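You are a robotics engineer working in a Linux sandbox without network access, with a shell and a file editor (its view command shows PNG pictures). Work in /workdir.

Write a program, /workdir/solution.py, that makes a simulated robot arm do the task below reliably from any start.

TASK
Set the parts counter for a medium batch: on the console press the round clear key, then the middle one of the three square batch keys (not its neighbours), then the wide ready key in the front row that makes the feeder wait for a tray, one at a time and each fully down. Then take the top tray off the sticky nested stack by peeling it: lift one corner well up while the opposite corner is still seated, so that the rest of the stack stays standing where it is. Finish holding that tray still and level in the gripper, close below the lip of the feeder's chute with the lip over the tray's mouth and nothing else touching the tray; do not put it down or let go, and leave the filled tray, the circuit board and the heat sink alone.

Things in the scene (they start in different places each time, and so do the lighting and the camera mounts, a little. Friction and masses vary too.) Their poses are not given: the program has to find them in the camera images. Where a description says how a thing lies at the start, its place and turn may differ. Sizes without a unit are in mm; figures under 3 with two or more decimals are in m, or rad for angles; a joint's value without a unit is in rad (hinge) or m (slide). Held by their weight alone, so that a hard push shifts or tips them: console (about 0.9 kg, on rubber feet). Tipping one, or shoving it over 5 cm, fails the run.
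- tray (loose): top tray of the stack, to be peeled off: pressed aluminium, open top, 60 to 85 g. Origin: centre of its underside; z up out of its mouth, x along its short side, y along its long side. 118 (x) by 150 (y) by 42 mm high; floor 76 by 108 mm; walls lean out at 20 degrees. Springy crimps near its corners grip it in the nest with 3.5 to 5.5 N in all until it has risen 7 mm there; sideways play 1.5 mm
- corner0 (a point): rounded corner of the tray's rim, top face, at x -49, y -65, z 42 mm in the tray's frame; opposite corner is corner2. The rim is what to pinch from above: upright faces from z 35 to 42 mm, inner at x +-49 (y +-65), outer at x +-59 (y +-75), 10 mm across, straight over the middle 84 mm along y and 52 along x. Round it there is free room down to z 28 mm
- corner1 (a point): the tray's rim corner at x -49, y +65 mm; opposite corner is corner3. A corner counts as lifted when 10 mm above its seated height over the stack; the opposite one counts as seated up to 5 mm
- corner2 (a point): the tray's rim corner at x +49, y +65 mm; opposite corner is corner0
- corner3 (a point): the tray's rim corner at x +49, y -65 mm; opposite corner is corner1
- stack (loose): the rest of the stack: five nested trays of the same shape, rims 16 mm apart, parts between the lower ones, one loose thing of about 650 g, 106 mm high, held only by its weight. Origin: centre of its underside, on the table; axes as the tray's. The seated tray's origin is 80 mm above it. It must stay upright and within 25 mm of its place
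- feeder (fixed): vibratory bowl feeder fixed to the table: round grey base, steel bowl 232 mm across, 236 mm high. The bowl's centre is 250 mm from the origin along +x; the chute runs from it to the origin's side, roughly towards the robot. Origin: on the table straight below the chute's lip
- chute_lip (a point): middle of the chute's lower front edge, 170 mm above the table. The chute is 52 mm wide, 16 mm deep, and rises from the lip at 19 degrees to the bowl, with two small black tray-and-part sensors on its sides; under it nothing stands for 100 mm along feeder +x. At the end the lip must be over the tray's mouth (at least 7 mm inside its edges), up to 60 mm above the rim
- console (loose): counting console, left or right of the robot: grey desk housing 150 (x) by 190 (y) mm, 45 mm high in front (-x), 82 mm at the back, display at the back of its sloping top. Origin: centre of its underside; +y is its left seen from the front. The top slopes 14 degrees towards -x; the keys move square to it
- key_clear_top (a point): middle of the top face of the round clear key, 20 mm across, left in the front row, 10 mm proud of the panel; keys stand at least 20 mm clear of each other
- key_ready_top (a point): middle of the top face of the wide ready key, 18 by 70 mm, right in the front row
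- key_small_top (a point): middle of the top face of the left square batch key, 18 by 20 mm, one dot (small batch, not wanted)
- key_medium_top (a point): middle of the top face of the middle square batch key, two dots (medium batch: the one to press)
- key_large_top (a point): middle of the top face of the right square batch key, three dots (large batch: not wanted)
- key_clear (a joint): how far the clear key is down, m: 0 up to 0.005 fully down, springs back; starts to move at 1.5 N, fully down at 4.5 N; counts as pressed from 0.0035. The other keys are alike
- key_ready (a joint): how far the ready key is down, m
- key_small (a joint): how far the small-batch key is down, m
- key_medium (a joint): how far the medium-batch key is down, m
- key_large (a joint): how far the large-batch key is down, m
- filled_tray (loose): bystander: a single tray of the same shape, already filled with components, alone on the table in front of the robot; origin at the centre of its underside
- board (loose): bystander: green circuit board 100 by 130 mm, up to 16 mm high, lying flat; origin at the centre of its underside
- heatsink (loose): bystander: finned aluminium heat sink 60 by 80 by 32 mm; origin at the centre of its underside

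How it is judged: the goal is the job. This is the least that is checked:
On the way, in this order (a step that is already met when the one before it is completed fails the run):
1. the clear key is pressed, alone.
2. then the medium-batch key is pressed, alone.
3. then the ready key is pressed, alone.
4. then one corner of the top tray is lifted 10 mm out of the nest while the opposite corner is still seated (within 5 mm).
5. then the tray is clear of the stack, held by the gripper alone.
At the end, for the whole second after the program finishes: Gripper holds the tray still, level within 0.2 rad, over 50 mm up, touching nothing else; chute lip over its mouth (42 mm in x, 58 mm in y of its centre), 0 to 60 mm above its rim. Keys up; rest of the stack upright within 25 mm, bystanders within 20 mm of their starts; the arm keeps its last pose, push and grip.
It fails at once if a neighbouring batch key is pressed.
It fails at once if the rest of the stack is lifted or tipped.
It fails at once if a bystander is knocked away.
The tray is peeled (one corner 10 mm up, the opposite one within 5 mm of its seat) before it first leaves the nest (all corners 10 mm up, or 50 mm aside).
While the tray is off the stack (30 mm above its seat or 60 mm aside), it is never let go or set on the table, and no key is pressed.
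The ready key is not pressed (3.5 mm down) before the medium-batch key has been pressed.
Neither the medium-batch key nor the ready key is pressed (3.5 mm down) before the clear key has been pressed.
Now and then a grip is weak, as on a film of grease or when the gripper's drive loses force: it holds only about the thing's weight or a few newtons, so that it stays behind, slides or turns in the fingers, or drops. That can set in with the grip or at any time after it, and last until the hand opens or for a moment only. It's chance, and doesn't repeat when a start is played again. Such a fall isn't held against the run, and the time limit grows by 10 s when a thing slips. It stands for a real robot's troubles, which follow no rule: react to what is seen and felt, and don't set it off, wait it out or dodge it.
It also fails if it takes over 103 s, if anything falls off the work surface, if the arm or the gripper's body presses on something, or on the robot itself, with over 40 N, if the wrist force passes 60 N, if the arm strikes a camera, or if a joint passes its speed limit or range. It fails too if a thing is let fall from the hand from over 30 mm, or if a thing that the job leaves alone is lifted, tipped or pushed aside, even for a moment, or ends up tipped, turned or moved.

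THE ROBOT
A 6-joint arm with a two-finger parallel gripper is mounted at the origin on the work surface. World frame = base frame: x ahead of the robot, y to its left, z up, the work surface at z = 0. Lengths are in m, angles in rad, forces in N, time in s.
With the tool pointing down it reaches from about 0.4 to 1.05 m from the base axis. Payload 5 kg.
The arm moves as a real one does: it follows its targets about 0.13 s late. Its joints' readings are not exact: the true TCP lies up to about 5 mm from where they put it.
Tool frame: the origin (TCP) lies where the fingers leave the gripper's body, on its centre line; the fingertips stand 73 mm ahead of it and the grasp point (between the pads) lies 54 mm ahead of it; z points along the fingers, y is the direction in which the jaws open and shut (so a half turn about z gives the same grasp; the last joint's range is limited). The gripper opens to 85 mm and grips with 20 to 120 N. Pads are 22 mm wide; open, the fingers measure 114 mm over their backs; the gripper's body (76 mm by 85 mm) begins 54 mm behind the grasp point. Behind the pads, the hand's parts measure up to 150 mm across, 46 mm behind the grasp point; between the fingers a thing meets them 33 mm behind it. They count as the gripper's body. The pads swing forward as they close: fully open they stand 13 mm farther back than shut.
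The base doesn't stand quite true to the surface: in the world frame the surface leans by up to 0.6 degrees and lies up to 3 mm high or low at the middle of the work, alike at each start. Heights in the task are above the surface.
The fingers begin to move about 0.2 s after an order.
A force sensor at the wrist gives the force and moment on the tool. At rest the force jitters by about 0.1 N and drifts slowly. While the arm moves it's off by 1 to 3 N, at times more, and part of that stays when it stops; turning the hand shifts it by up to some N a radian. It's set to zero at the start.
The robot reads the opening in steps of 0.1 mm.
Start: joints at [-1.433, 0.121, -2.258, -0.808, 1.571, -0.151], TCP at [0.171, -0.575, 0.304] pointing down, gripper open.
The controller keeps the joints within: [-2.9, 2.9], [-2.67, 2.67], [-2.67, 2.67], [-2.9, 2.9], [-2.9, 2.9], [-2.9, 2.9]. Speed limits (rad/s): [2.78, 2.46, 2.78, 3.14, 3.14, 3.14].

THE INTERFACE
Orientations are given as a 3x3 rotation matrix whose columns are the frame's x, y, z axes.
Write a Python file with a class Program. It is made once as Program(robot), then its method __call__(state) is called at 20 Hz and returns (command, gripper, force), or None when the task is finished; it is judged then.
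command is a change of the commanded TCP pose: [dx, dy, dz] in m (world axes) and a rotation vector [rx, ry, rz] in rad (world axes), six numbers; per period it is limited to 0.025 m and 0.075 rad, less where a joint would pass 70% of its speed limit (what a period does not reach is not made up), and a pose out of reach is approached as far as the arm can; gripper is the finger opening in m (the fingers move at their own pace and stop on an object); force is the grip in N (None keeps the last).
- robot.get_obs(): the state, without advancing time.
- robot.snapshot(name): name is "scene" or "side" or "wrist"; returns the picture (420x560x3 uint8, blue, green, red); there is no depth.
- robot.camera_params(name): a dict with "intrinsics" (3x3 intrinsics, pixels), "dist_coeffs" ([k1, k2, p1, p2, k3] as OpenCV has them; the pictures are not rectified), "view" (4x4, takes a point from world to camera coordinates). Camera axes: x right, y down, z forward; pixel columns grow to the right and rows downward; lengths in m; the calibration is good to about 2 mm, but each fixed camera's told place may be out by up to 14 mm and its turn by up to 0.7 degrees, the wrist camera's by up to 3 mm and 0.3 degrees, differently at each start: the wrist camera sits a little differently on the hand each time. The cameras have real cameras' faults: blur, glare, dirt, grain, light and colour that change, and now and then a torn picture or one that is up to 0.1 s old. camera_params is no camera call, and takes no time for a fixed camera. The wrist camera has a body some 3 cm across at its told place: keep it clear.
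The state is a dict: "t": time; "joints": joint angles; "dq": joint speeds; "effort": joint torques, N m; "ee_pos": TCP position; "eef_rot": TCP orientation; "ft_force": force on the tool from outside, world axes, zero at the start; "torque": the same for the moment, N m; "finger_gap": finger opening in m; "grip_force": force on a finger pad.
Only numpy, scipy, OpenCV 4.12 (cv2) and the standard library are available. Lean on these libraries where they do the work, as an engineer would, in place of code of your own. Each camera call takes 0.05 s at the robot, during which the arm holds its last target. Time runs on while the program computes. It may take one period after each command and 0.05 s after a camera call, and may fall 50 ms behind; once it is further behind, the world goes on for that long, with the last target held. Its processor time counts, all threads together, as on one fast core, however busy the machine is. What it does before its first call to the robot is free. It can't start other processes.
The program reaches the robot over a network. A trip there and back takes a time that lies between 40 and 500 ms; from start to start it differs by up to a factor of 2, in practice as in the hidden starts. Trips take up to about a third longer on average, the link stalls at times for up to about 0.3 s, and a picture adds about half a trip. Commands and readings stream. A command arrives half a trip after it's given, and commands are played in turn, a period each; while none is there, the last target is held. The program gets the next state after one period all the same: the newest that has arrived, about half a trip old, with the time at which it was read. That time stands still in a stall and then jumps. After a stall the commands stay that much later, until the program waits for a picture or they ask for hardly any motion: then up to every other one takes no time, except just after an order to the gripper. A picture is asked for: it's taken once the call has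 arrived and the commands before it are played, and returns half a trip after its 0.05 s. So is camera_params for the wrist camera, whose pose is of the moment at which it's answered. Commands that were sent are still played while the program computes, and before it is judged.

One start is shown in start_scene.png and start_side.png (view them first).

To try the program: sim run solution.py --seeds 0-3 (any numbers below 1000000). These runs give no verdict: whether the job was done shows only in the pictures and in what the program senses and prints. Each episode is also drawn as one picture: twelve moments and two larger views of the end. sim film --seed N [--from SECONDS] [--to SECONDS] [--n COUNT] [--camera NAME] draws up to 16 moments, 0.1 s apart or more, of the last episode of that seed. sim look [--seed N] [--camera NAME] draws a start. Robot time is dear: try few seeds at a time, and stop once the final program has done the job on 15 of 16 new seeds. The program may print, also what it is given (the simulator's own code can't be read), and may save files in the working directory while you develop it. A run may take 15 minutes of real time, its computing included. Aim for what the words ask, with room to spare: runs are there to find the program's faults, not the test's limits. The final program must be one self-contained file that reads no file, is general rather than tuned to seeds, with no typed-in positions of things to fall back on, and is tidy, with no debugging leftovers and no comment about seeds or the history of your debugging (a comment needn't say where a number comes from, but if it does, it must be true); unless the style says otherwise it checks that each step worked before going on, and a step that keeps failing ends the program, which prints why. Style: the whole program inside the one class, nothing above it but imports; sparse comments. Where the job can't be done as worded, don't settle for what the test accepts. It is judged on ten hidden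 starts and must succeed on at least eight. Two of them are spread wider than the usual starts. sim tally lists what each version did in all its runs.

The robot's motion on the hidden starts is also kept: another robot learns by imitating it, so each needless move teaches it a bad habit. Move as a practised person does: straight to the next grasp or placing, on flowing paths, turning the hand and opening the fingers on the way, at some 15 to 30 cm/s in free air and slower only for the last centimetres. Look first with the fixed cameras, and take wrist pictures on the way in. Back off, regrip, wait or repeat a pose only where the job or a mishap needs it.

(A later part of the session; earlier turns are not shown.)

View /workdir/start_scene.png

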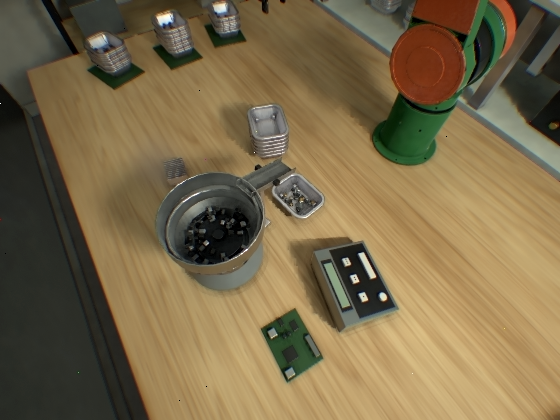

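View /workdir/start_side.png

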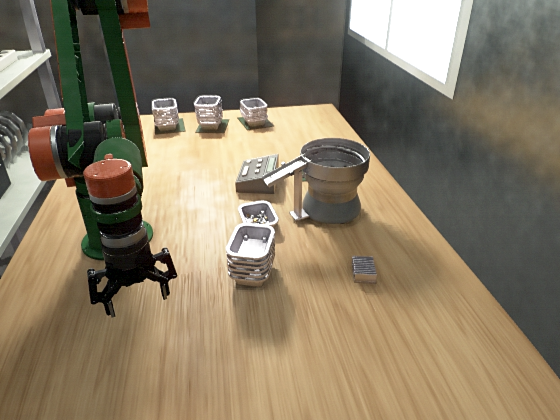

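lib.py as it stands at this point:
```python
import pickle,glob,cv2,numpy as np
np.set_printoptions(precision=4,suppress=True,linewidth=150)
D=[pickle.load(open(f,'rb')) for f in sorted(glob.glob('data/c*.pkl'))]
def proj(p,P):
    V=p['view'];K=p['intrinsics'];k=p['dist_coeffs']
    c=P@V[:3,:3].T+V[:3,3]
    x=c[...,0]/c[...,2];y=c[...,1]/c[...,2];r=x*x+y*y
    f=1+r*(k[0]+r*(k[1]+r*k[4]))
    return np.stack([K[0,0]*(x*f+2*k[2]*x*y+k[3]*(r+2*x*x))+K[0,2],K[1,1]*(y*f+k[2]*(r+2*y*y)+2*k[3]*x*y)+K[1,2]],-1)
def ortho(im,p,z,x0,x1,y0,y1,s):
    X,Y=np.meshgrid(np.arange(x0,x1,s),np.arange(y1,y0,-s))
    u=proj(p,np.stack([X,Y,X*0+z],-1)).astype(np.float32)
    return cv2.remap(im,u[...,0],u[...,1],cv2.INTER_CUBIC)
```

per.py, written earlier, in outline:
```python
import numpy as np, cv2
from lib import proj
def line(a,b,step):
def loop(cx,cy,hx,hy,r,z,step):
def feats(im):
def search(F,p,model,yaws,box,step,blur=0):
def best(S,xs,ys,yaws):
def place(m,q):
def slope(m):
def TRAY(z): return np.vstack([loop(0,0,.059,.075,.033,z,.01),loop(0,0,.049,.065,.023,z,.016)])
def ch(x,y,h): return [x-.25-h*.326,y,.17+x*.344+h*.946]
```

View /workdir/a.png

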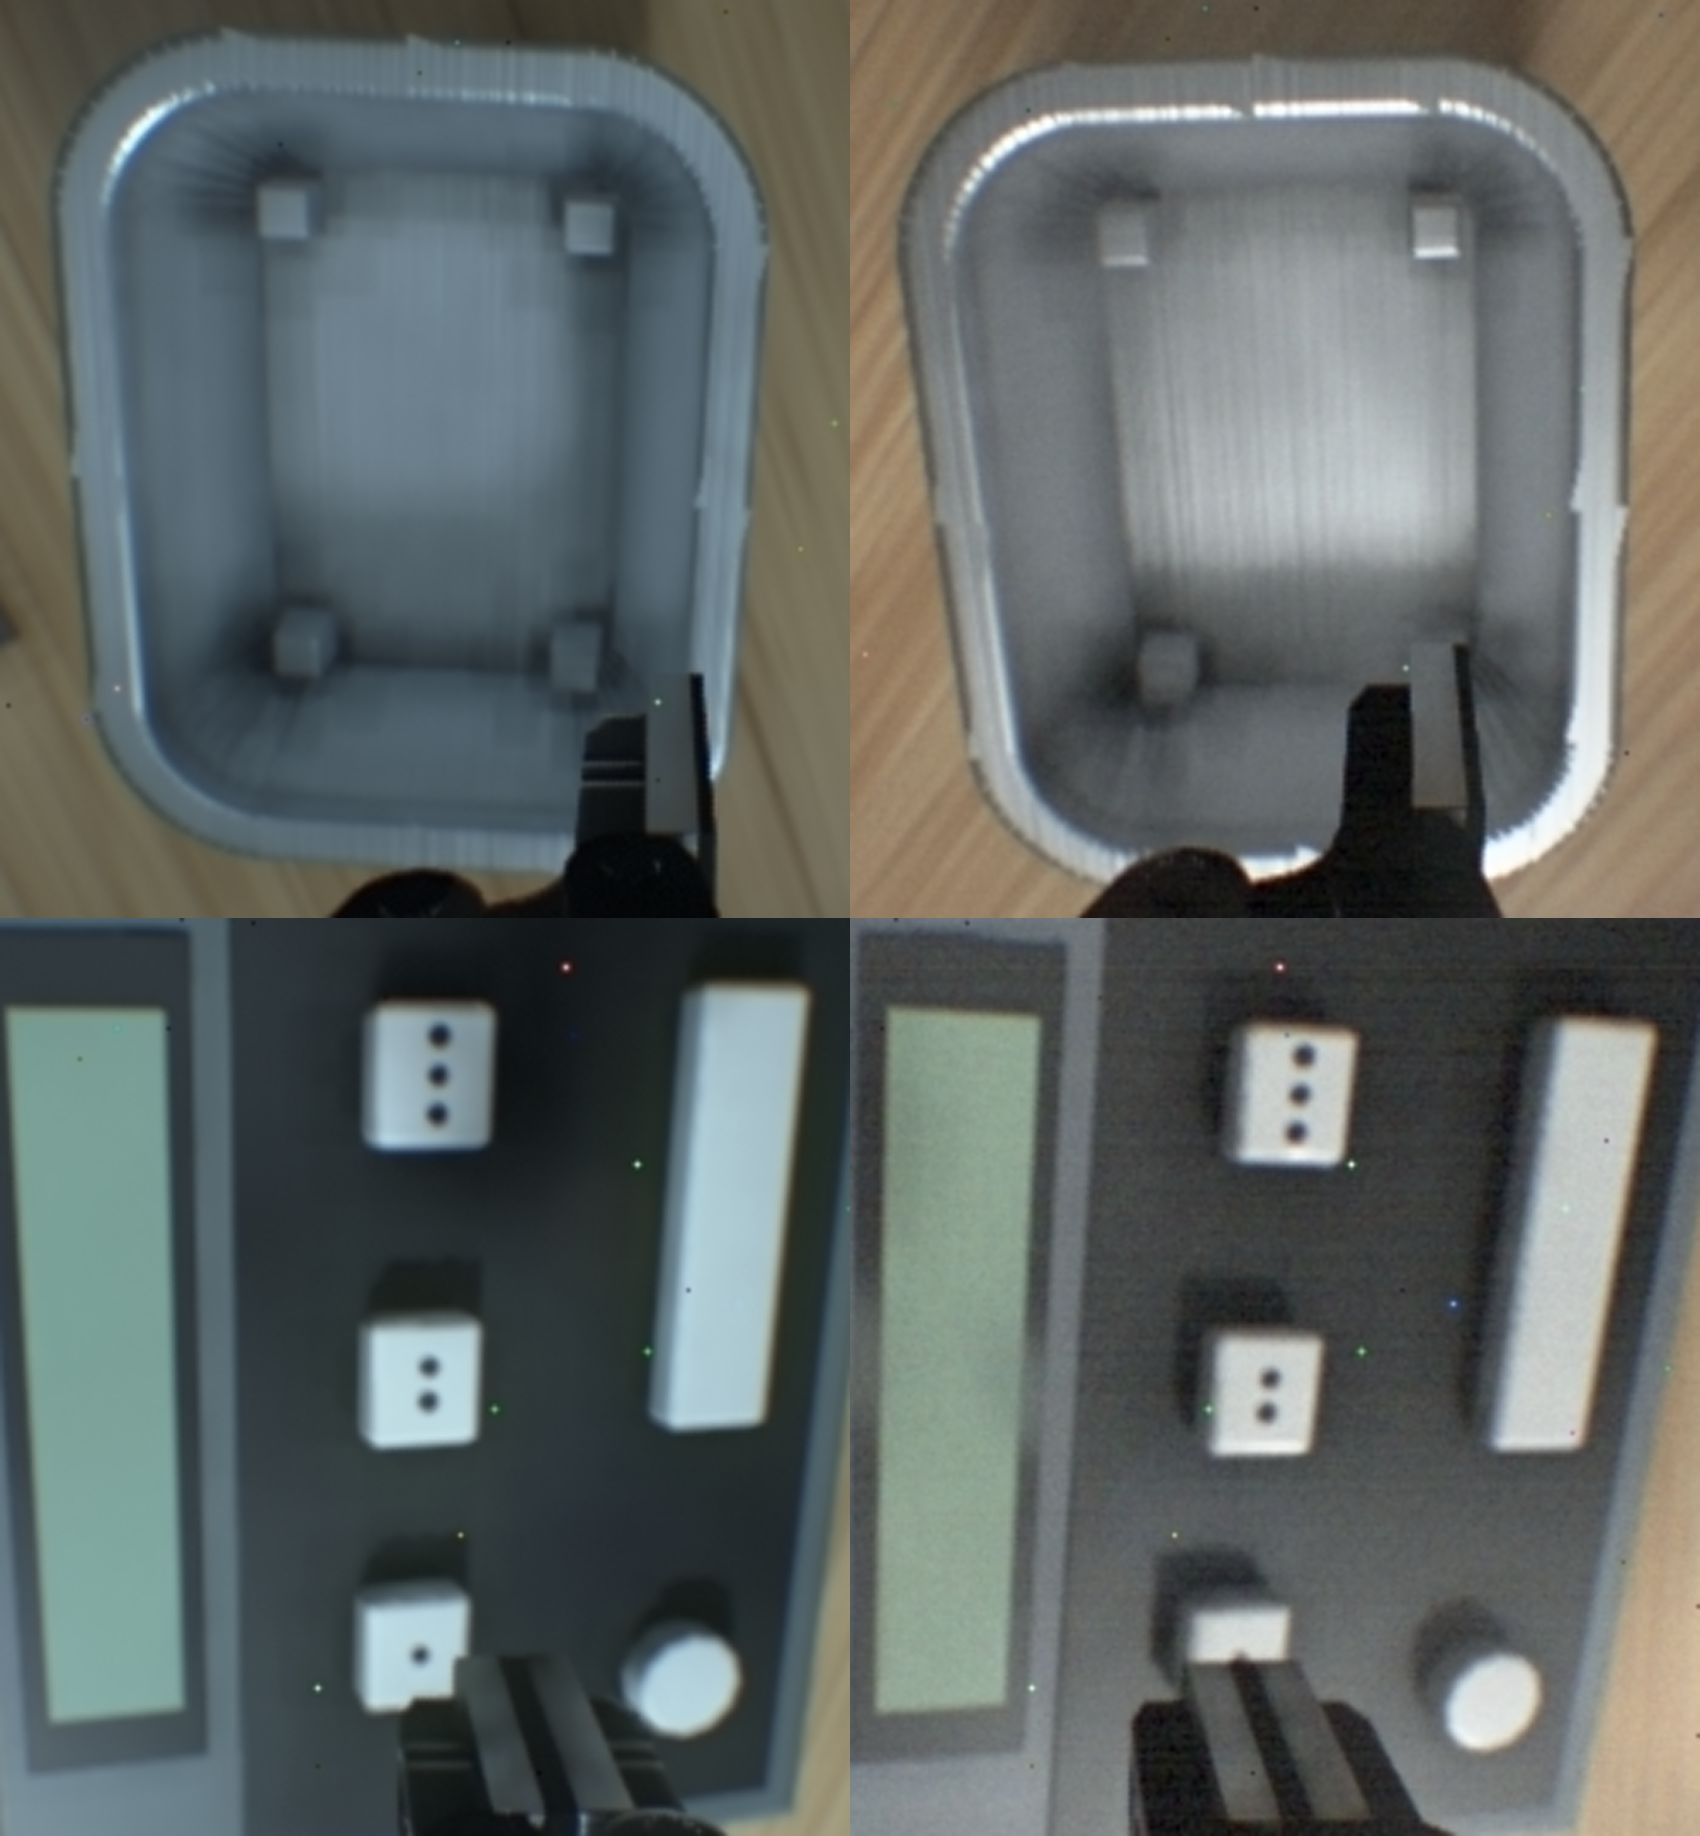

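```bash
cd /workdir; cat > ba.py <<'E'
from lib import *
from per import *
from scipy.spatial.transform import Rotation as Rot
from scipy.optimize import least_squares
from scipy.ndimage import map_coordinates
def TT(v):
    T=np.eye(4);T[:3,:3]=Rot.from_rotvec(v[3:6]).as_matrix();T[:3,3]=v[:3];return T
def ap(T,P): return P@T[:3,:3].T+T[:3,3]
def ff(im):
    f=cv2.GaussianBlur(cv2.medianBlur(im,3).astype(np.float32),(0,0),.8)+8
    return f.mean(2)/100,np.log(f[...,2]/f[...,0])
def edges(ch,u,u2,pol,rng):
    t=u2-u;t/=np.linalg.norm(t,axis=1)[:,None];n=np.c_[-t[:,1],t[:,0]]
    s=np.arange(-rng-1,rng+1.01,.5)
    G=u[:,None,None]+s[None,:,None,None]*n[:,None,None]+np.array([-1.5,0,1.5])[None,None,:,None]*t[:,None,None]
    v=map_coordinates(ch,[G[...,1],G[...,0]],order=1,cval=np.nan).mean(2)
    g=np.nan_to_num((v[:,2:]-v[:,:-2])*pol[:,None]);s=s[1:-1]
    k=g[:,1:-1].argmax(1)+1;i=np.arange(len(u));a,b,c=g[i,k-1],g[i,k],g[i,k+1]
    ok=(b>a)&(b>=c)&(b>.02)
    off=s[k]+.25*(a-c)/np.minimum(a-2*b+c,-1e-9)
    return u+n*np.where(ok,off,0)[:,None],n,ok
SL=np.eye(4);SL[:3,:3]=Rot.from_euler('y',-np.arctan(37/150)).as_matrix();SL[2,3]=.0635
c0=np.array([-.043,.06,-.043,-.026,.003,.045,.047,.010,.055,-.074,.024,.091,.0,.0,.0,.0,0.001])
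def con(c):
    b=c[12];s=.004
    def rect(cx,cy,hx,hy,z,pol,n,m):
        o=[]
        for (a,e,k) in [((hx,-hy),(hx,hy),n),((hx,hy),(-hx,hy),m),((-hx,hy),(-hx,-hy),n),((-hx,-hy),(hx,-hy),m)]:
            a=np.array(a);e=np.array(e);u=((np.arange(k)+1)/(k+1))[:,None];p=a+(e-a)*u+[cx,cy]
            o.append(np.c_[p,np.full(k,z),np.tile(np.r_[(e-a)/np.linalg.norm(e-a),0,pol],(k,1))])
        return np.vstack(o)
    kz=.01+c[13]
    a=np.arange(12)/12*2*np.pi
    M=[np.c_[c[0]+(.01+b)*np.cos(a),c[1]+(.01+b)*np.sin(a),0*a+kz,-np.sin(a),np.cos(a),0*a,0*a-1],rect(c[2],c[3],.009+b,.035+b,kz,-1,12,3)]
    M+=[rect(c[4],y,.009+b,.01+b,kz,-1,3,3) for y in (-c[5],0,c[5])]
    M+=[rect(c[6],0,c[7],c[8],c[16],-1,16,4),rect((c[9]+c[10])/2,0,(c[10]-c[9])/2,c[11],0.0005,1,16,8)]
    M=np.vstack(M);return np.c_[ap(SL,M[:,:3]),M[:,3:6]@SL[:3,:3].T,M[:,6]]
TR=loop(0,0,.059,.075,.033,.121,.006)
def tray(t):
    n=np.c_[TR[:,4],-TR[:,3],0*TR[:,0]];corner=np.abs(n[:,0]*n[:,1])*2
    return np.c_[TR[:,:3]+n*(t[0]+t[1]*corner)[:,None],TR[:,3:6],np.ones(len(TR))]
runs=[pickle.load(open(f,'rb'))[1] for f in sorted(glob.glob('log/cal*'))]
V=[];x0=[c0,np.zeros(2)]
for r,P in enumerate(runs):
    k,t=P[1][3];ps={}
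    for tag,im,p,st in P[2:]:
        T=np.eye(4);T[:3,:3]=st['eef_rot'];T[:3,3]=st['ee_pos'];C=np.linalg.inv(T)@np.linalg.inv(p['view'])
        V.append((r,tag,im,ff(im)[tag=='tray'],p,T,C))
        q=k if tag=='con' else t;y=q[2]+np.radians(np.arange(-12,13,2))
        q,s=best(*search(feats(im),p,CON if tag=='con' else TRAY(.122),y,(q[0]-.04,q[0]+.04,q[1]-.04,q[1]+.04),.002),y)
        ps.setdefault(tag,[]).append(q);print(tag,q,s,C[:3,3])
    x0+=[np.zeros(6)]+[np.r_[np.mean(ps[n],0)[:2],0,0,0,np.mean(ps[n],0)[2]] for n in('con','tray')]
x=np.concatenate(x0);xi=x.copy()
def pr(x,v):
    r,tag,im,ch,p,T,C=v;o=19+18*r
    M=con(x[:17]) if tag=='con' else tray(x[17:19]);O=TT(x[o+6:o+12] if tag=='con' else x[o+12:o+18])
    q=dict(p);Cm=C.copy();Cm[:3,3]+=x[o:o+3];Cm[:3,:3]=Rot.from_rotvec(x[o+3:o+6]).as_matrix()@C[:3,:3];q['view']=np.linalg.inv(T@Cm)
    return proj(q,ap(O,M[:,:3])),proj(q,ap(O,M[:,:3]+M[:,3:6]*.001)),M[:,6]
w=np.zeros(len(x));w[:17]=10;w[13:17]=1e4;w[17]=0
for r in range(len(runs)): w[19+18*r:22+18*r]=1/.003;w[22+18*r:25+18*r]=1/.005
if __name__=='__main__':
  for rng in (10,8,6,4,3,2,2):
    E=[edges(v[3],*pr(x,v),rng) for v in V]
    E=[(e,n,ok&(e[:,1]<262)|ok&(e[:,0]<200)&(e[:,1]<320)) for e,n,ok in E]
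    res=lambda x:np.concatenate([((pr(x,v)[0]-e)*n).sum(1)[ok] for v,(e,n,ok) in zip(V,E)]+[(x-xi)*w])
    s=least_squares(res,x,loss='cauchy',f_scale=rng/5,x_scale='jac',max_nfev=12);x=s.x;print(rng,np.median(np.abs(s.fun)))
  print(x[:17]*1e3,x[17:19]*1e3)
  for r in range(len(runs)): print(x[19+18*r:37+18*r].reshape(3,6)*1e3)
  ims=[]
  for v,(e,n,ok) in zip(V,E):
    im=cv2.resize(v[2],None,fx=2,fy=2,interpolation=cv2.INTER_CUBIC)
    for u,o in zip(pr(x,v)[0],ok): cv2.circle(im,tuple(np.round(u*2+.5).astype(int)),2,(0,0,255) if o else (255,0,0),-1)
    ims.append(im[:700,100:950]);print(v[1],np.median(np.abs(((pr(x,v)[0]-e)*n).sum(1)[ok])).round(2),ok.mean().round(2))
  cv2.imwrite('a.png',np.vstack([np.hstack([ims[3],ims[5]]),np.hstack([ims[8],ims[15]])]));np.save('ba.npy',x)
E
python3 ba.py
```

View /workdir/a.png

```text
tray [ 0.534  -0.338  -0.3491] 0.58409053 [ 0.0784 -0.026  -0.0703]
tray [ 0.534 -0.34  -0.384] 0.71429294 [ 0.0784 -0.026  -0.0704]
tray [ 0.532  -0.338  -0.3491] 0.66583425 [ 0.0784 -0.026  -0.0704]
tray [ 0.532 -0.342 -0.384] 0.66914105 [ 0.0784 -0.026  -0.0704]
con [0.52   0.29   0.2618] 0.6178329 [ 0.0784 -0.026  -0.0703]
con [0.52   0.294  0.2618] 0.66424596 [ 0.0784 -0.026  -0.0704]
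con [0.516  0.294  0.2618] 0.6016926 [ 0.0784 -0.026  -0.0704]
con [0.522  0.292  0.2618] 0.5840755 [ 0.0784 -0.026  -0.0704]
con [ 0.53   -0.286  -0.1222] 0.613403 [ 0.0784 -0.026  -0.0703]
con [ 0.53   -0.286  -0.1222] 0.6202334 [ 0.0784 -0.026  -0.0703]
con [ 0.528  -0.284  -0.1571] 0.5682514 [ 0.0784 -0.026  -0.0703]
con [ 0.528  -0.288  -0.1571] 0.5760602 [ 0.0784 -0.026  -0.0703]
tray [0.5    0.276  0.6632] 0.7232133 [ 0.0784 -0.026  -0.0705]
tray [0.498  0.276  0.6283] 0.7513745 [ 0.0784 -0.026  -0.0703]
tray [0.498  0.278  0.6981] 0.66355944 [ 0.0784 -0.026  -0.0703]
tray [0.498  0.276  0.6283] 0.71737695 [ 0.0784 -0.026  -0.0703]
10 2.234345392716397
8 0.7836452438829711
6 0.790447872232658
4 0.746982035438038
3 0.729311383097279
2 0.6721367195086676
2 0.6721367195086676
[ -47.5076   58.4941  -46.4927  -25.6283    4.006    45.8284   51.0308    9.3834   55.3968  -72.2912 -358.9812   87.2597   -0.0827    0.0694
    0.        0.        0.9809] [-0.222  -0.2888]
[[  -0.2934    0.6827   -0.8405   -2.2227   -1.1721   -7.8022]
 [ 519.1544  291.9083    1.3037    4.2727   -2.58    264.7257]
 [ 532.4502 -339.9654   -3.3171    5.1055   -3.6731 -350.9045]]
[[  -0.2313    0.2872    0.0044   -1.1295   -0.6973   -2.378 ]
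 [ 529.0502 -285.9848   -1.9718    0.4482    2.0072 -139.7528]
 [ 498.526   276.2387    1.0249    3.155    -0.6563  655.7511]]
tray 0.47 0.48
tray 0.44 0.72
tray 0.84 0.63
tray 0.97 0.65
con 1.68 0.56
con 0.67 0.6
con 0.89 0.48
con 0.58 0.54
con 0.75 0.66
con 0.33 0.46
con 0.59 0.48
con 0.65 0.53
tray 0.44 0.72
tray 0.56 0.7
tray 0.38 0.65
tray 0.71 0.65
```

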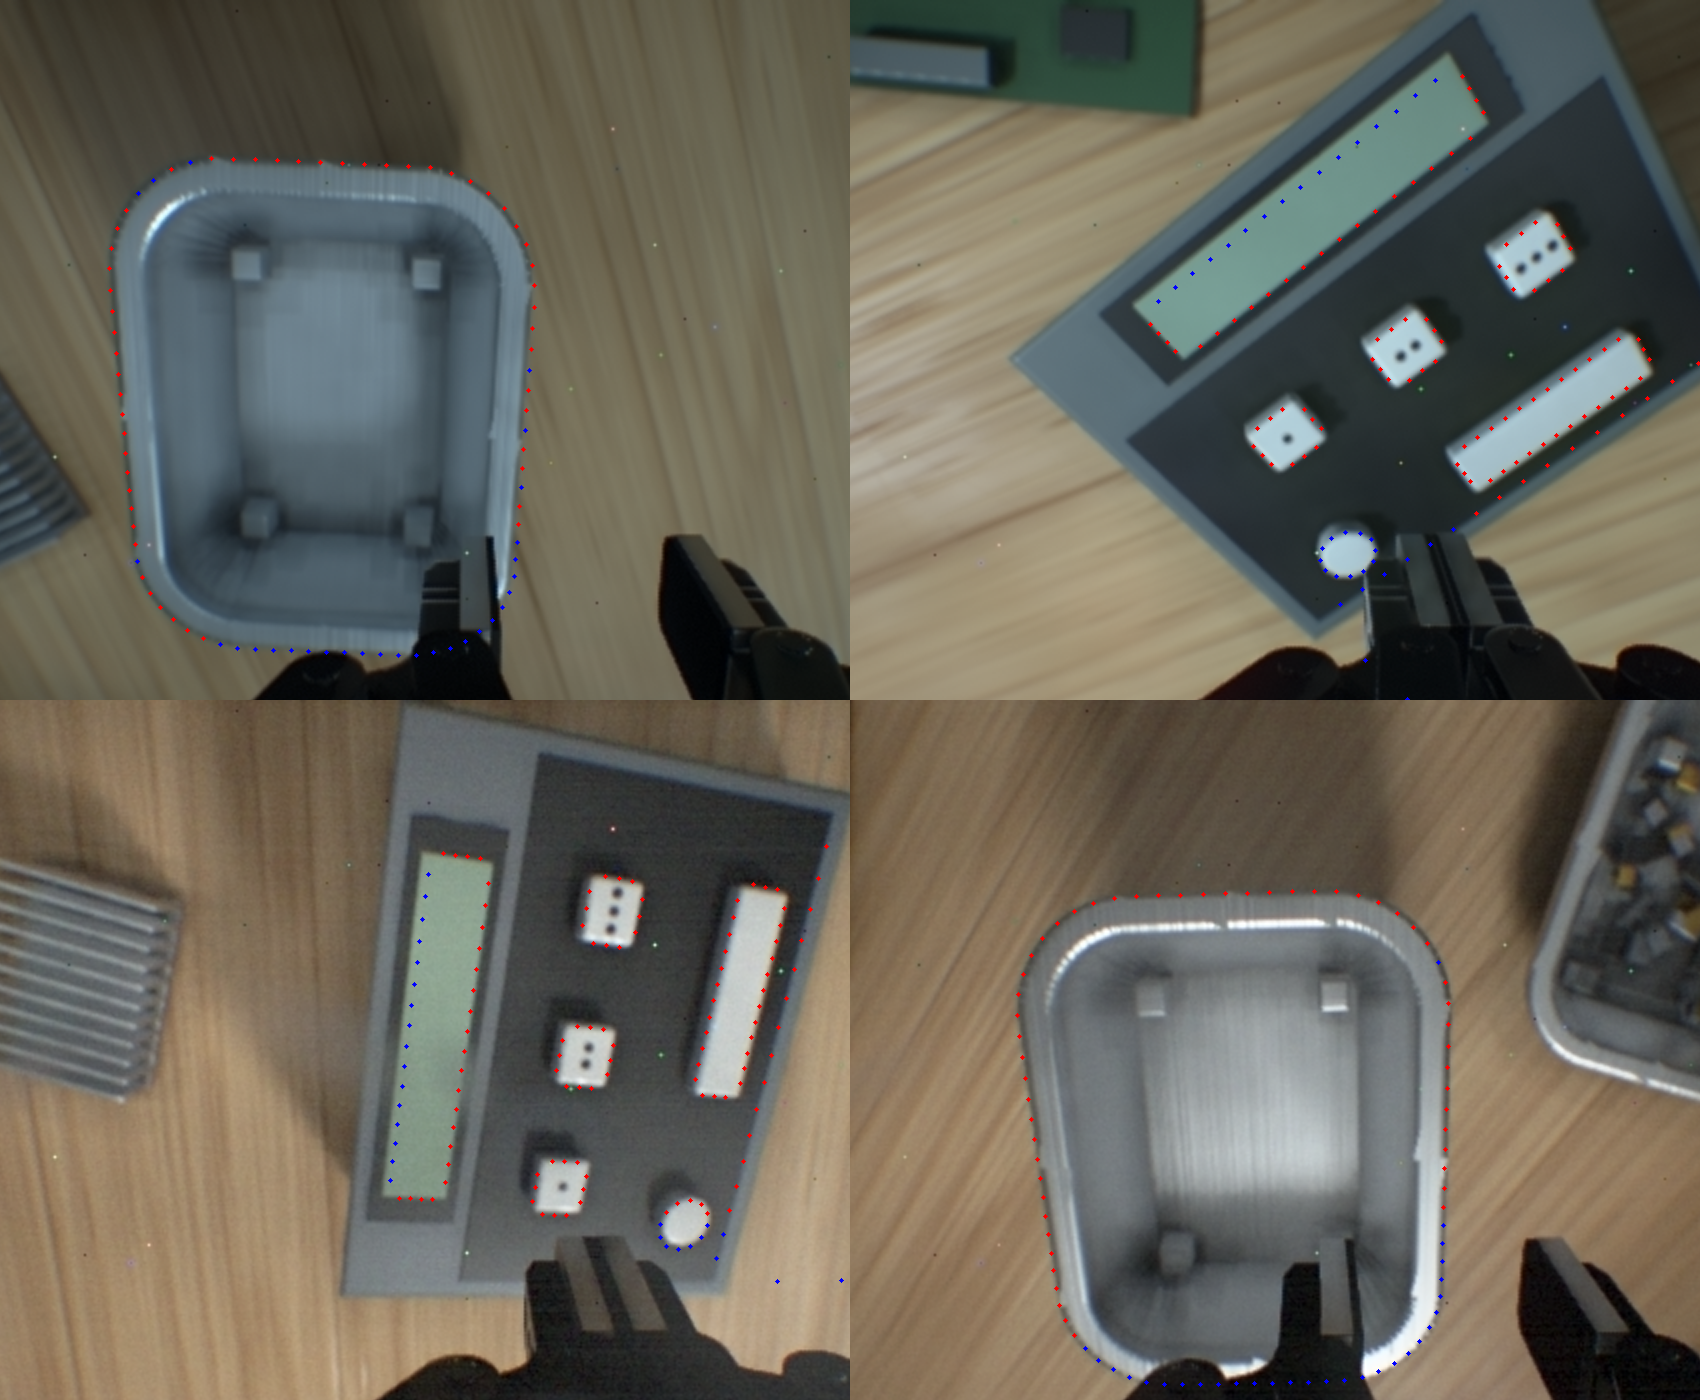

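```bash
cd /workdir; python3 - <<'E'
s=open('ba.py').read()
s=s.replace("[-.043,.06,-.043,-.026,.003,.045,.047,.010,.055,-.074,.024,.091,","[-.047,.0585,-.047,-.026,.004,.046,.053,.011,.055,-.072,.031,.088,")
s=s.replace("    res=lambda","""    for i,v in enumerate(V):
      if v[1]=='con':
        o=19+18*v[0];M=con(x[:17]);cam=ap(np.linalg.inv(TT(x[o+6:o+12])),(v[5]@v[6])[:3,3]);nn=np.cross(M[:,3:6],SL[:3,2]);dd=cam-M[:,:3];dd/=np.linalg.norm(dd,axis=1)[:,None]
        E[i][2][(np.arange(len(M))<78)&((nn*dd).sum(1)>.03)]=False
    res=lambda""").replace("w[:17]=10","w[:17]=100").replace("(10,8,6,4,3,2,2)","(8,6,4,4,3,3,3)").replace("max_nfev=12","max_nfev=30")
open('ba.py','w').write(s)
E
python3 ba.py | tail -32
```

```text
tray [0.498  0.276  0.6283] 0.71737695 [ 0.0784 -0.026  -0.0703]
8 0.3441193918470662
6 0.32094722267228754
4 0.2860847111915132
4 0.2897710893231722
3 0.24621756926220695
3 0.251382704208581
3 0.25373022244589105
[-47.7354  57.6884 -47.6703 -24.5135   4.3059  45.5092  53.5063  11.0118  54.4855 -73.0924  32.7801  87.5827  -0.2987  -0.0098   0.       0.
   2.8377] [-0.8751 -0.1979]
[[  -2.8194    5.4745    0.0378   13.4676    7.0395   -2.8213]
 [ 519.5132  291.7449    0.6228    8.6505  -23.3235  260.5171]
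 [ 531.1633 -340.2309   -2.5378    4.6895    4.4092 -360.7355]]
[[  -3.8496    1.4312    0.1679    2.1359   12.8499   -0.3834]
 [ 529.705  -286.0229   -2.9788    2.2345  -14.3945 -137.6635]
 [ 497.4719  274.2631    2.4257   -9.1238   13.6151  653.9481]]
tray 1.61 0.77
tray 0.45 0.72
tray 0.29 0.63
tray 0.37 0.72
con 1.1 0.71
con 0.13 0.7
con 0.17 0.62
con 0.27 0.6
con 0.53 0.71
con 0.16 0.55
con 0.12 0.57
con 0.21 0.6
tray 0.21 0.72
tray 0.6 0.7
tray 0.38 0.7
tray 0.39 0.66
```

```bash
cd /workdir; cat > ba2.py <<'E'
from ba import *
import ba
x=np.load('ba.npy')
x[:17]=[-.048,.058,-.048,-.025,.004,.046,.054,.011,.055,-.073,.033,.088,0,0,0,0,.0025];x[17:19]=0
n0=len(x);x=np.r_[x,np.zeros(6*len(V))];xi=x.copy()
for r in range(2): xi[19+18*r:25+18*r]=0
w=np.r_[ba.w,np.tile([1/.0005]*3+[1/.001]*3,len(V))];w[:12]=1e3;w[5]=1e5;w[16]=500;w[17]=0
def pr2(x,i):
    v=list(V[i]);d=x[n0+6*i:n0+6*i+6];T=v[5].copy();T[:3,3]+=d[:3];T[:3,:3]=Rot.from_rotvec(d[3:]).as_matrix()@T[:3,:3];v[5]=T
    return pr(x,v)
for rng in (6,4,3,3):
    E=[edges(v[3],*pr2(x,i),rng) for i,v in enumerate(V)]
    E=[(e,n,ok&(e[:,1]<262)|ok&(e[:,0]<200)&(e[:,1]<320)) for e,n,ok in E]
    for i,v in enumerate(V):
      if v[1]=='con':
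        o=19+18*v[0];M=con(x[:17]);cam=ap(np.linalg.inv(TT(x[o+6:o+12])),(v[5]@v[6])[:3,3]);nn=np.cross(M[:,3:6],SL[:3,2]);dd=cam-M[:,:3];dd/=np.linalg.norm(dd,axis=1)[:,None]
        E[i][2][(np.arange(len(M))<78)&((nn*dd).sum(1)>.03)]=False
    def res(x):
        r=np.concatenate([((pr2(x,i)[0]-e)*n).sum(1)[ok] for i,(e,n,ok) in enumerate(E)])
        return np.r_[np.arcsinh(r/.5)*.5,(x-xi)*w]
    s=least_squares(res,x,x_scale='jac',max_nfev=10);x=s.x;print(rng,np.median(np.abs(s.fun)))
print(x[:17]*1e3,x[17:19]*1e3)
for r in range(2): print(x[19+18*r:37+18*r].reshape(3,6)*1e3)
for i,(e,n,ok) in enumerate(E): print(V[i][1],np.median(np.abs(((pr2(x,i)[0]-e)*n).sum(1)[ok])).round(2),(x[n0+6*i:n0+6*i+6]*1e3).round(1))
np.save('ba2.npy',x)
E
python3 ba2.py | tail -28
```

```text
6 0.17092834641971635
4 0.17815537393673248
3 0.17650313167232567
3 0.17635354991275307
[-47.5227  58.1295 -47.5208 -24.7988   3.9534  45.9993  53.2562  11.0466  55.057  -72.6581  32.4915  88.0087  -0.295   -0.0139  -0.      -0.
   3.0408] [-0.8912 -0.237 ]
[[  -2.4134    1.932     0.0667   -0.5074    5.8684   -1.5386]
 [ 518.0607  290.9875   -0.5206   -2.6647    2.7188  258.2926]
 [ 529.7991 -340.1359   -3.3988    2.9958   16.5185 -361.6293]]
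[[  -1.3839    0.0035    0.0603   -2.6782    3.2352   -1.8005]
 [ 528.4067 -285.7518   -3.5175    5.422     7.9384 -136.3545]
 [ 496.703   274.6521    3.4298   -2.3777   20.4974  655.2604]]
tray 0.51 [ 0.7 -0.4  1.3 -0.3 -0.7 -0.1]
tray 0.32 [-0.4  0.1 -0.3 -0.   0.2  0. ]
tray 0.26 [-0.  -0.1 -0.3 -0.1 -0.  -0. ]
tray 0.3 [-0.3  0.4 -0.7  0.3  0.4  0.1]
con 0.22 [ 0.7  0.3  1.6 -0.  -0.3  0.1]
con 0.13 [-0.  -0.3 -0.5 -0.1  0.  -0.1]
con 0.1 [ 0.1  0.4 -0.4  0.3 -0.1 -0. ]
con 0.14 [-0.8 -0.5 -0.7 -0.2  0.3  0. ]
con 0.19 [ 0.5 -0.4  1.  -0.4 -0.1  0.1]
con 0.11 [-0.1 -0.1 -0.3  0.   0.1  0. ]
con 0.12 [-0.   0.2 -0.3  0.2 -0.   0. ]
con 0.16 [-0.4  0.2 -0.5  0.2  0.  -0.1]
tray 0.16 [-0.1  0.1  0.1  0.1  0.   0. ]
tray 0.49 [ 0.1 -0.1  0.5 -0.  -0.1 -0.1]
tray 0.32 [ 0.  -0.2 -0.1 -0.2 -0.1 -0. ]
tray 0.41 [-0.1  0.3 -0.5  0.1  0.2  0.1]
```

```bash
cd /workdir; cat > fing.py <<'E'
from ba import *
def pads(c):
    y=.04267;o=[]
    zt,xf=c[0],c[1]
    for s in (-1,1):
        for a,b in [((-.007,s*y,zt),(.007,s*y,zt)),((xf,s*y,zt-.004),(xf,s*y,zt-.024))]:
            m=line(a,b,.001 if a[2]==b[2] else .0015);o.append(np.c_[m,np.full(len(m),-s*1.)*-1])
    return np.vstack(o)
def prf(x,i):
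    d=D[i];T=np.eye(4);T[:3,:3]=d['st']['eef_rot'];T[:3,3]=d['st']['ee_pos']
    C=np.linalg.inv(T)@np.linalg.inv(d['wrist_p']['view']);C[2,3]=-.0703;C[:3,3]+=x[2+3*i:5+3*i]
    q=dict(d['wrist_p']);q['view']=np.linalg.inv(C);M=pads(x[:2])
    return proj(q,M[:,:3]),proj(q,M[:,:3]+M[:,3:6]*.001),M[:,6]
n=len(D);x=np.r_[.06,-.011,np.zeros(3*n)];Fs=[ff(d['wrist'][0])[0] for d in D]
pol=np.sign(np.r_[np.ones(14)*-1,np.ones(13),np.ones(14),-np.ones(13)])
import sys
pol=pol*np.repeat([float(a) for a in sys.argv[1:5]],[14,13,14,13])
for rng in (12,8,5,3,3):
    E=[edges(Fs[i],*prf(x,i)[:2],pol,rng) for i in range(n)]
    def res(x):
        r=np.concatenate([((prf(x,i)[0]-e)*m).sum(1)[ok] for i,(e,m,ok) in enumerate(E)])
        return np.r_[np.arcsinh(r/.5)*.5,x[2:]/.01]
    s=least_squares(res,x,x_scale='jac');x=s.x;print(np.median(np.abs(s.fun)),np.mean([e[2] for e in E]))
print(x[:2]*1e3);print(x[2:].reshape(-1,3)*1e3,x[2:].reshape(-1,3).mean(0)*1e3)
ims=[]
for i in (0,1,6,7):
    im=cv2.resize((255*(D[i]['wrist'][0]/255.)**.6).astype(np.uint8),None,fx=3,fy=3,interpolation=cv2.INTER_CUBIC)
    for u,o in zip(prf(x,i)[0],E[i][2]): cv2.circle(im,tuple(np.round(u*3+1).astype(int)),2,(0,0,255) if o else (255,0,0),-1)
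    ims.append(im[820:1260,550:1680])
cv2.imwrite('a.png',np.vstack(ims))
E
python3 fing.py 1 -1 1 -1
```

View /workdir/a.png

```text
tray [ 0.534  -0.338  -0.3491] 0.58409053 [ 0.0784 -0.026  -0.0703]
tray [ 0.534 -0.34  -0.384] 0.71429294 [ 0.0784 -0.026  -0.0704]
tray [ 0.532  -0.338  -0.3491] 0.66583425 [ 0.0784 -0.026  -0.0704]
tray [ 0.532 -0.342 -0.384] 0.66914105 [ 0.0784 -0.026  -0.0704]
con [0.52   0.29   0.2618] 0.6178329 [ 0.0784 -0.026  -0.0703]
con [0.52   0.294  0.2618] 0.66424596 [ 0.0784 -0.026  -0.0704]
con [0.516  0.294  0.2618] 0.6016926 [ 0.0784 -0.026  -0.0704]
con [0.522  0.292  0.2618] 0.5840755 [ 0.0784 -0.026  -0.0704]
con [ 0.53   -0.286  -0.1222] 0.613403 [ 0.0784 -0.026  -0.0703]
con [ 0.53   -0.286  -0.1222] 0.6202334 [ 0.0784 -0.026  -0.0703]
con [ 0.528  -0.284  -0.1571] 0.5682514 [ 0.0784 -0.026  -0.0703]
con [ 0.528  -0.288  -0.1571] 0.5760602 [ 0.0784 -0.026  -0.0703]
tray [0.5    0.276  0.6632] 0.7232133 [ 0.0784 -0.026  -0.0705]
tray [0.498  0.276  0.6283] 0.7513745 [ 0.0784 -0.026  -0.0703]
tray [0.498  0.278  0.6981] 0.66355944 [ 0.0784 -0.026  -0.0703]
tray [0.498  0.276  0.6283] 0.71737695 [ 0.0784 -0.026  -0.0703]
0.0826733571755984 0.5798611111111112
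0.12619410520279353 0.41550925925925924
0.09642948081493793 0.28125
0.08631351941019012 0.36689814814814814
0.11263882825467436 0.38657407407407407
[ 65.8049 -11.4033]
[[ -0.3523   0.7327  -3.9458]
 [  0.5132   1.374    0.0012]
 [  2.7216   1.158   -0.3322]
 [ -0.0032  -0.0112   0.0022]
 [ -2.5648   1.6425   0.0028]
 [ -1.7919   0.7902   4.1956]
 [ -0.9158  -1.172    0.0067]
 [  0.5226   0.6878   0.0027]
 [  1.052    1.4119   0.0073]
 [  1.5343  -1.9876   0.0077]
 [ -0.1424   3.5816  -1.0915]
 [  0.2949   1.0357 -10.7361]
 [ -0.119   -0.1617   0.0067]
 [ -1.8229   0.3173   7.2144]
 [ -0.4306   1.0133   4.6607]
 [  1.3386   1.8208   0.0014]] [-0.0104  0.7646  0.0002]
```

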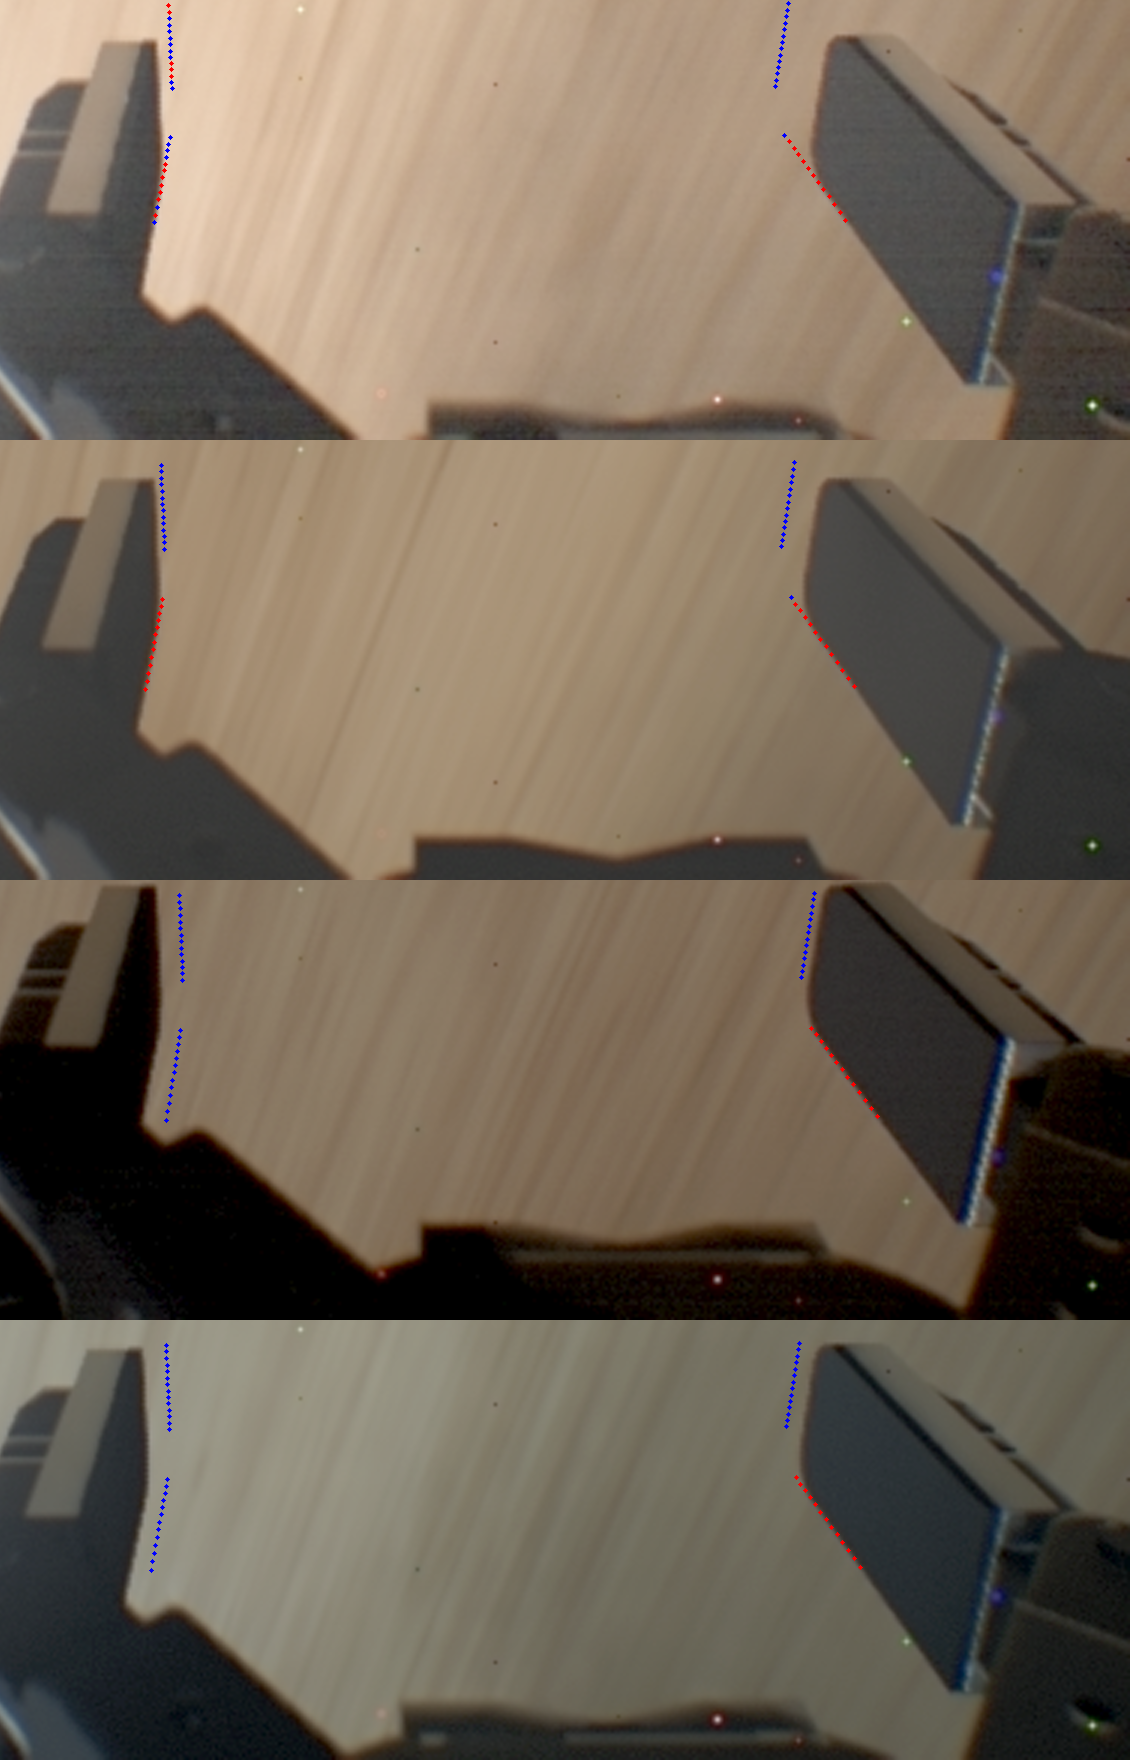

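```bash
cd /workdir; sed -i 's/(12,8,5,3,3)/(14,10,8,5,3,3)/; s/(-.007,s\*y,zt),(.007,s\*y,zt)/(-.0075,s*y,zt),(.0065,s*y,zt)/; s/zt-.004),(xf,s\*y,zt-.024)/zt-.006),(xf,s*y,zt-.026)/' fing.py; python3 fing.py -1 -1 -1 -1 | tail -24
```

View /workdir/a.png

```text
tray [0.498  0.276  0.6283] 0.71737695 [ 0.0784 -0.026  -0.0703]
0.08407333169069633 0.9942129629629629
0.07691512737968055 0.9988425925925926
0.08038383588177382 0.9988425925925926
0.07775067286927609 0.9872685185185185
0.07722643426164907 0.9791666666666666
0.07733725636782278 0.9791666666666666
[ 57.9694 -10.0878]
[[ 0.9971  0.7627  0.2132]
 [ 2.0251  1.3005 -0.6276]
 [ 0.6028  3.696   0.0839]
 [-0.754   1.6225  0.76  ]
 [-1.2317  1.6683 -2.7912]
 [-0.3784  0.7746  1.6125]
 [-2.3717  1.0018 -1.5455]
 [-0.52    2.5226  0.2764]
 [ 0.5031  2.8197  0.5003]
 [-0.3172  0.5144  0.4769]
 [ 1.2047  3.5999 -1.9646]
 [ 2.0026  0.9142 -0.9592]
 [-1.4989  1.9227  1.4084]
 [-0.291   0.2434  1.1415]
 [ 0.9251  1.0137  0.0722]
 [-0.903   4.4393  1.3616]] [-0.0003  1.801   0.0012]
```

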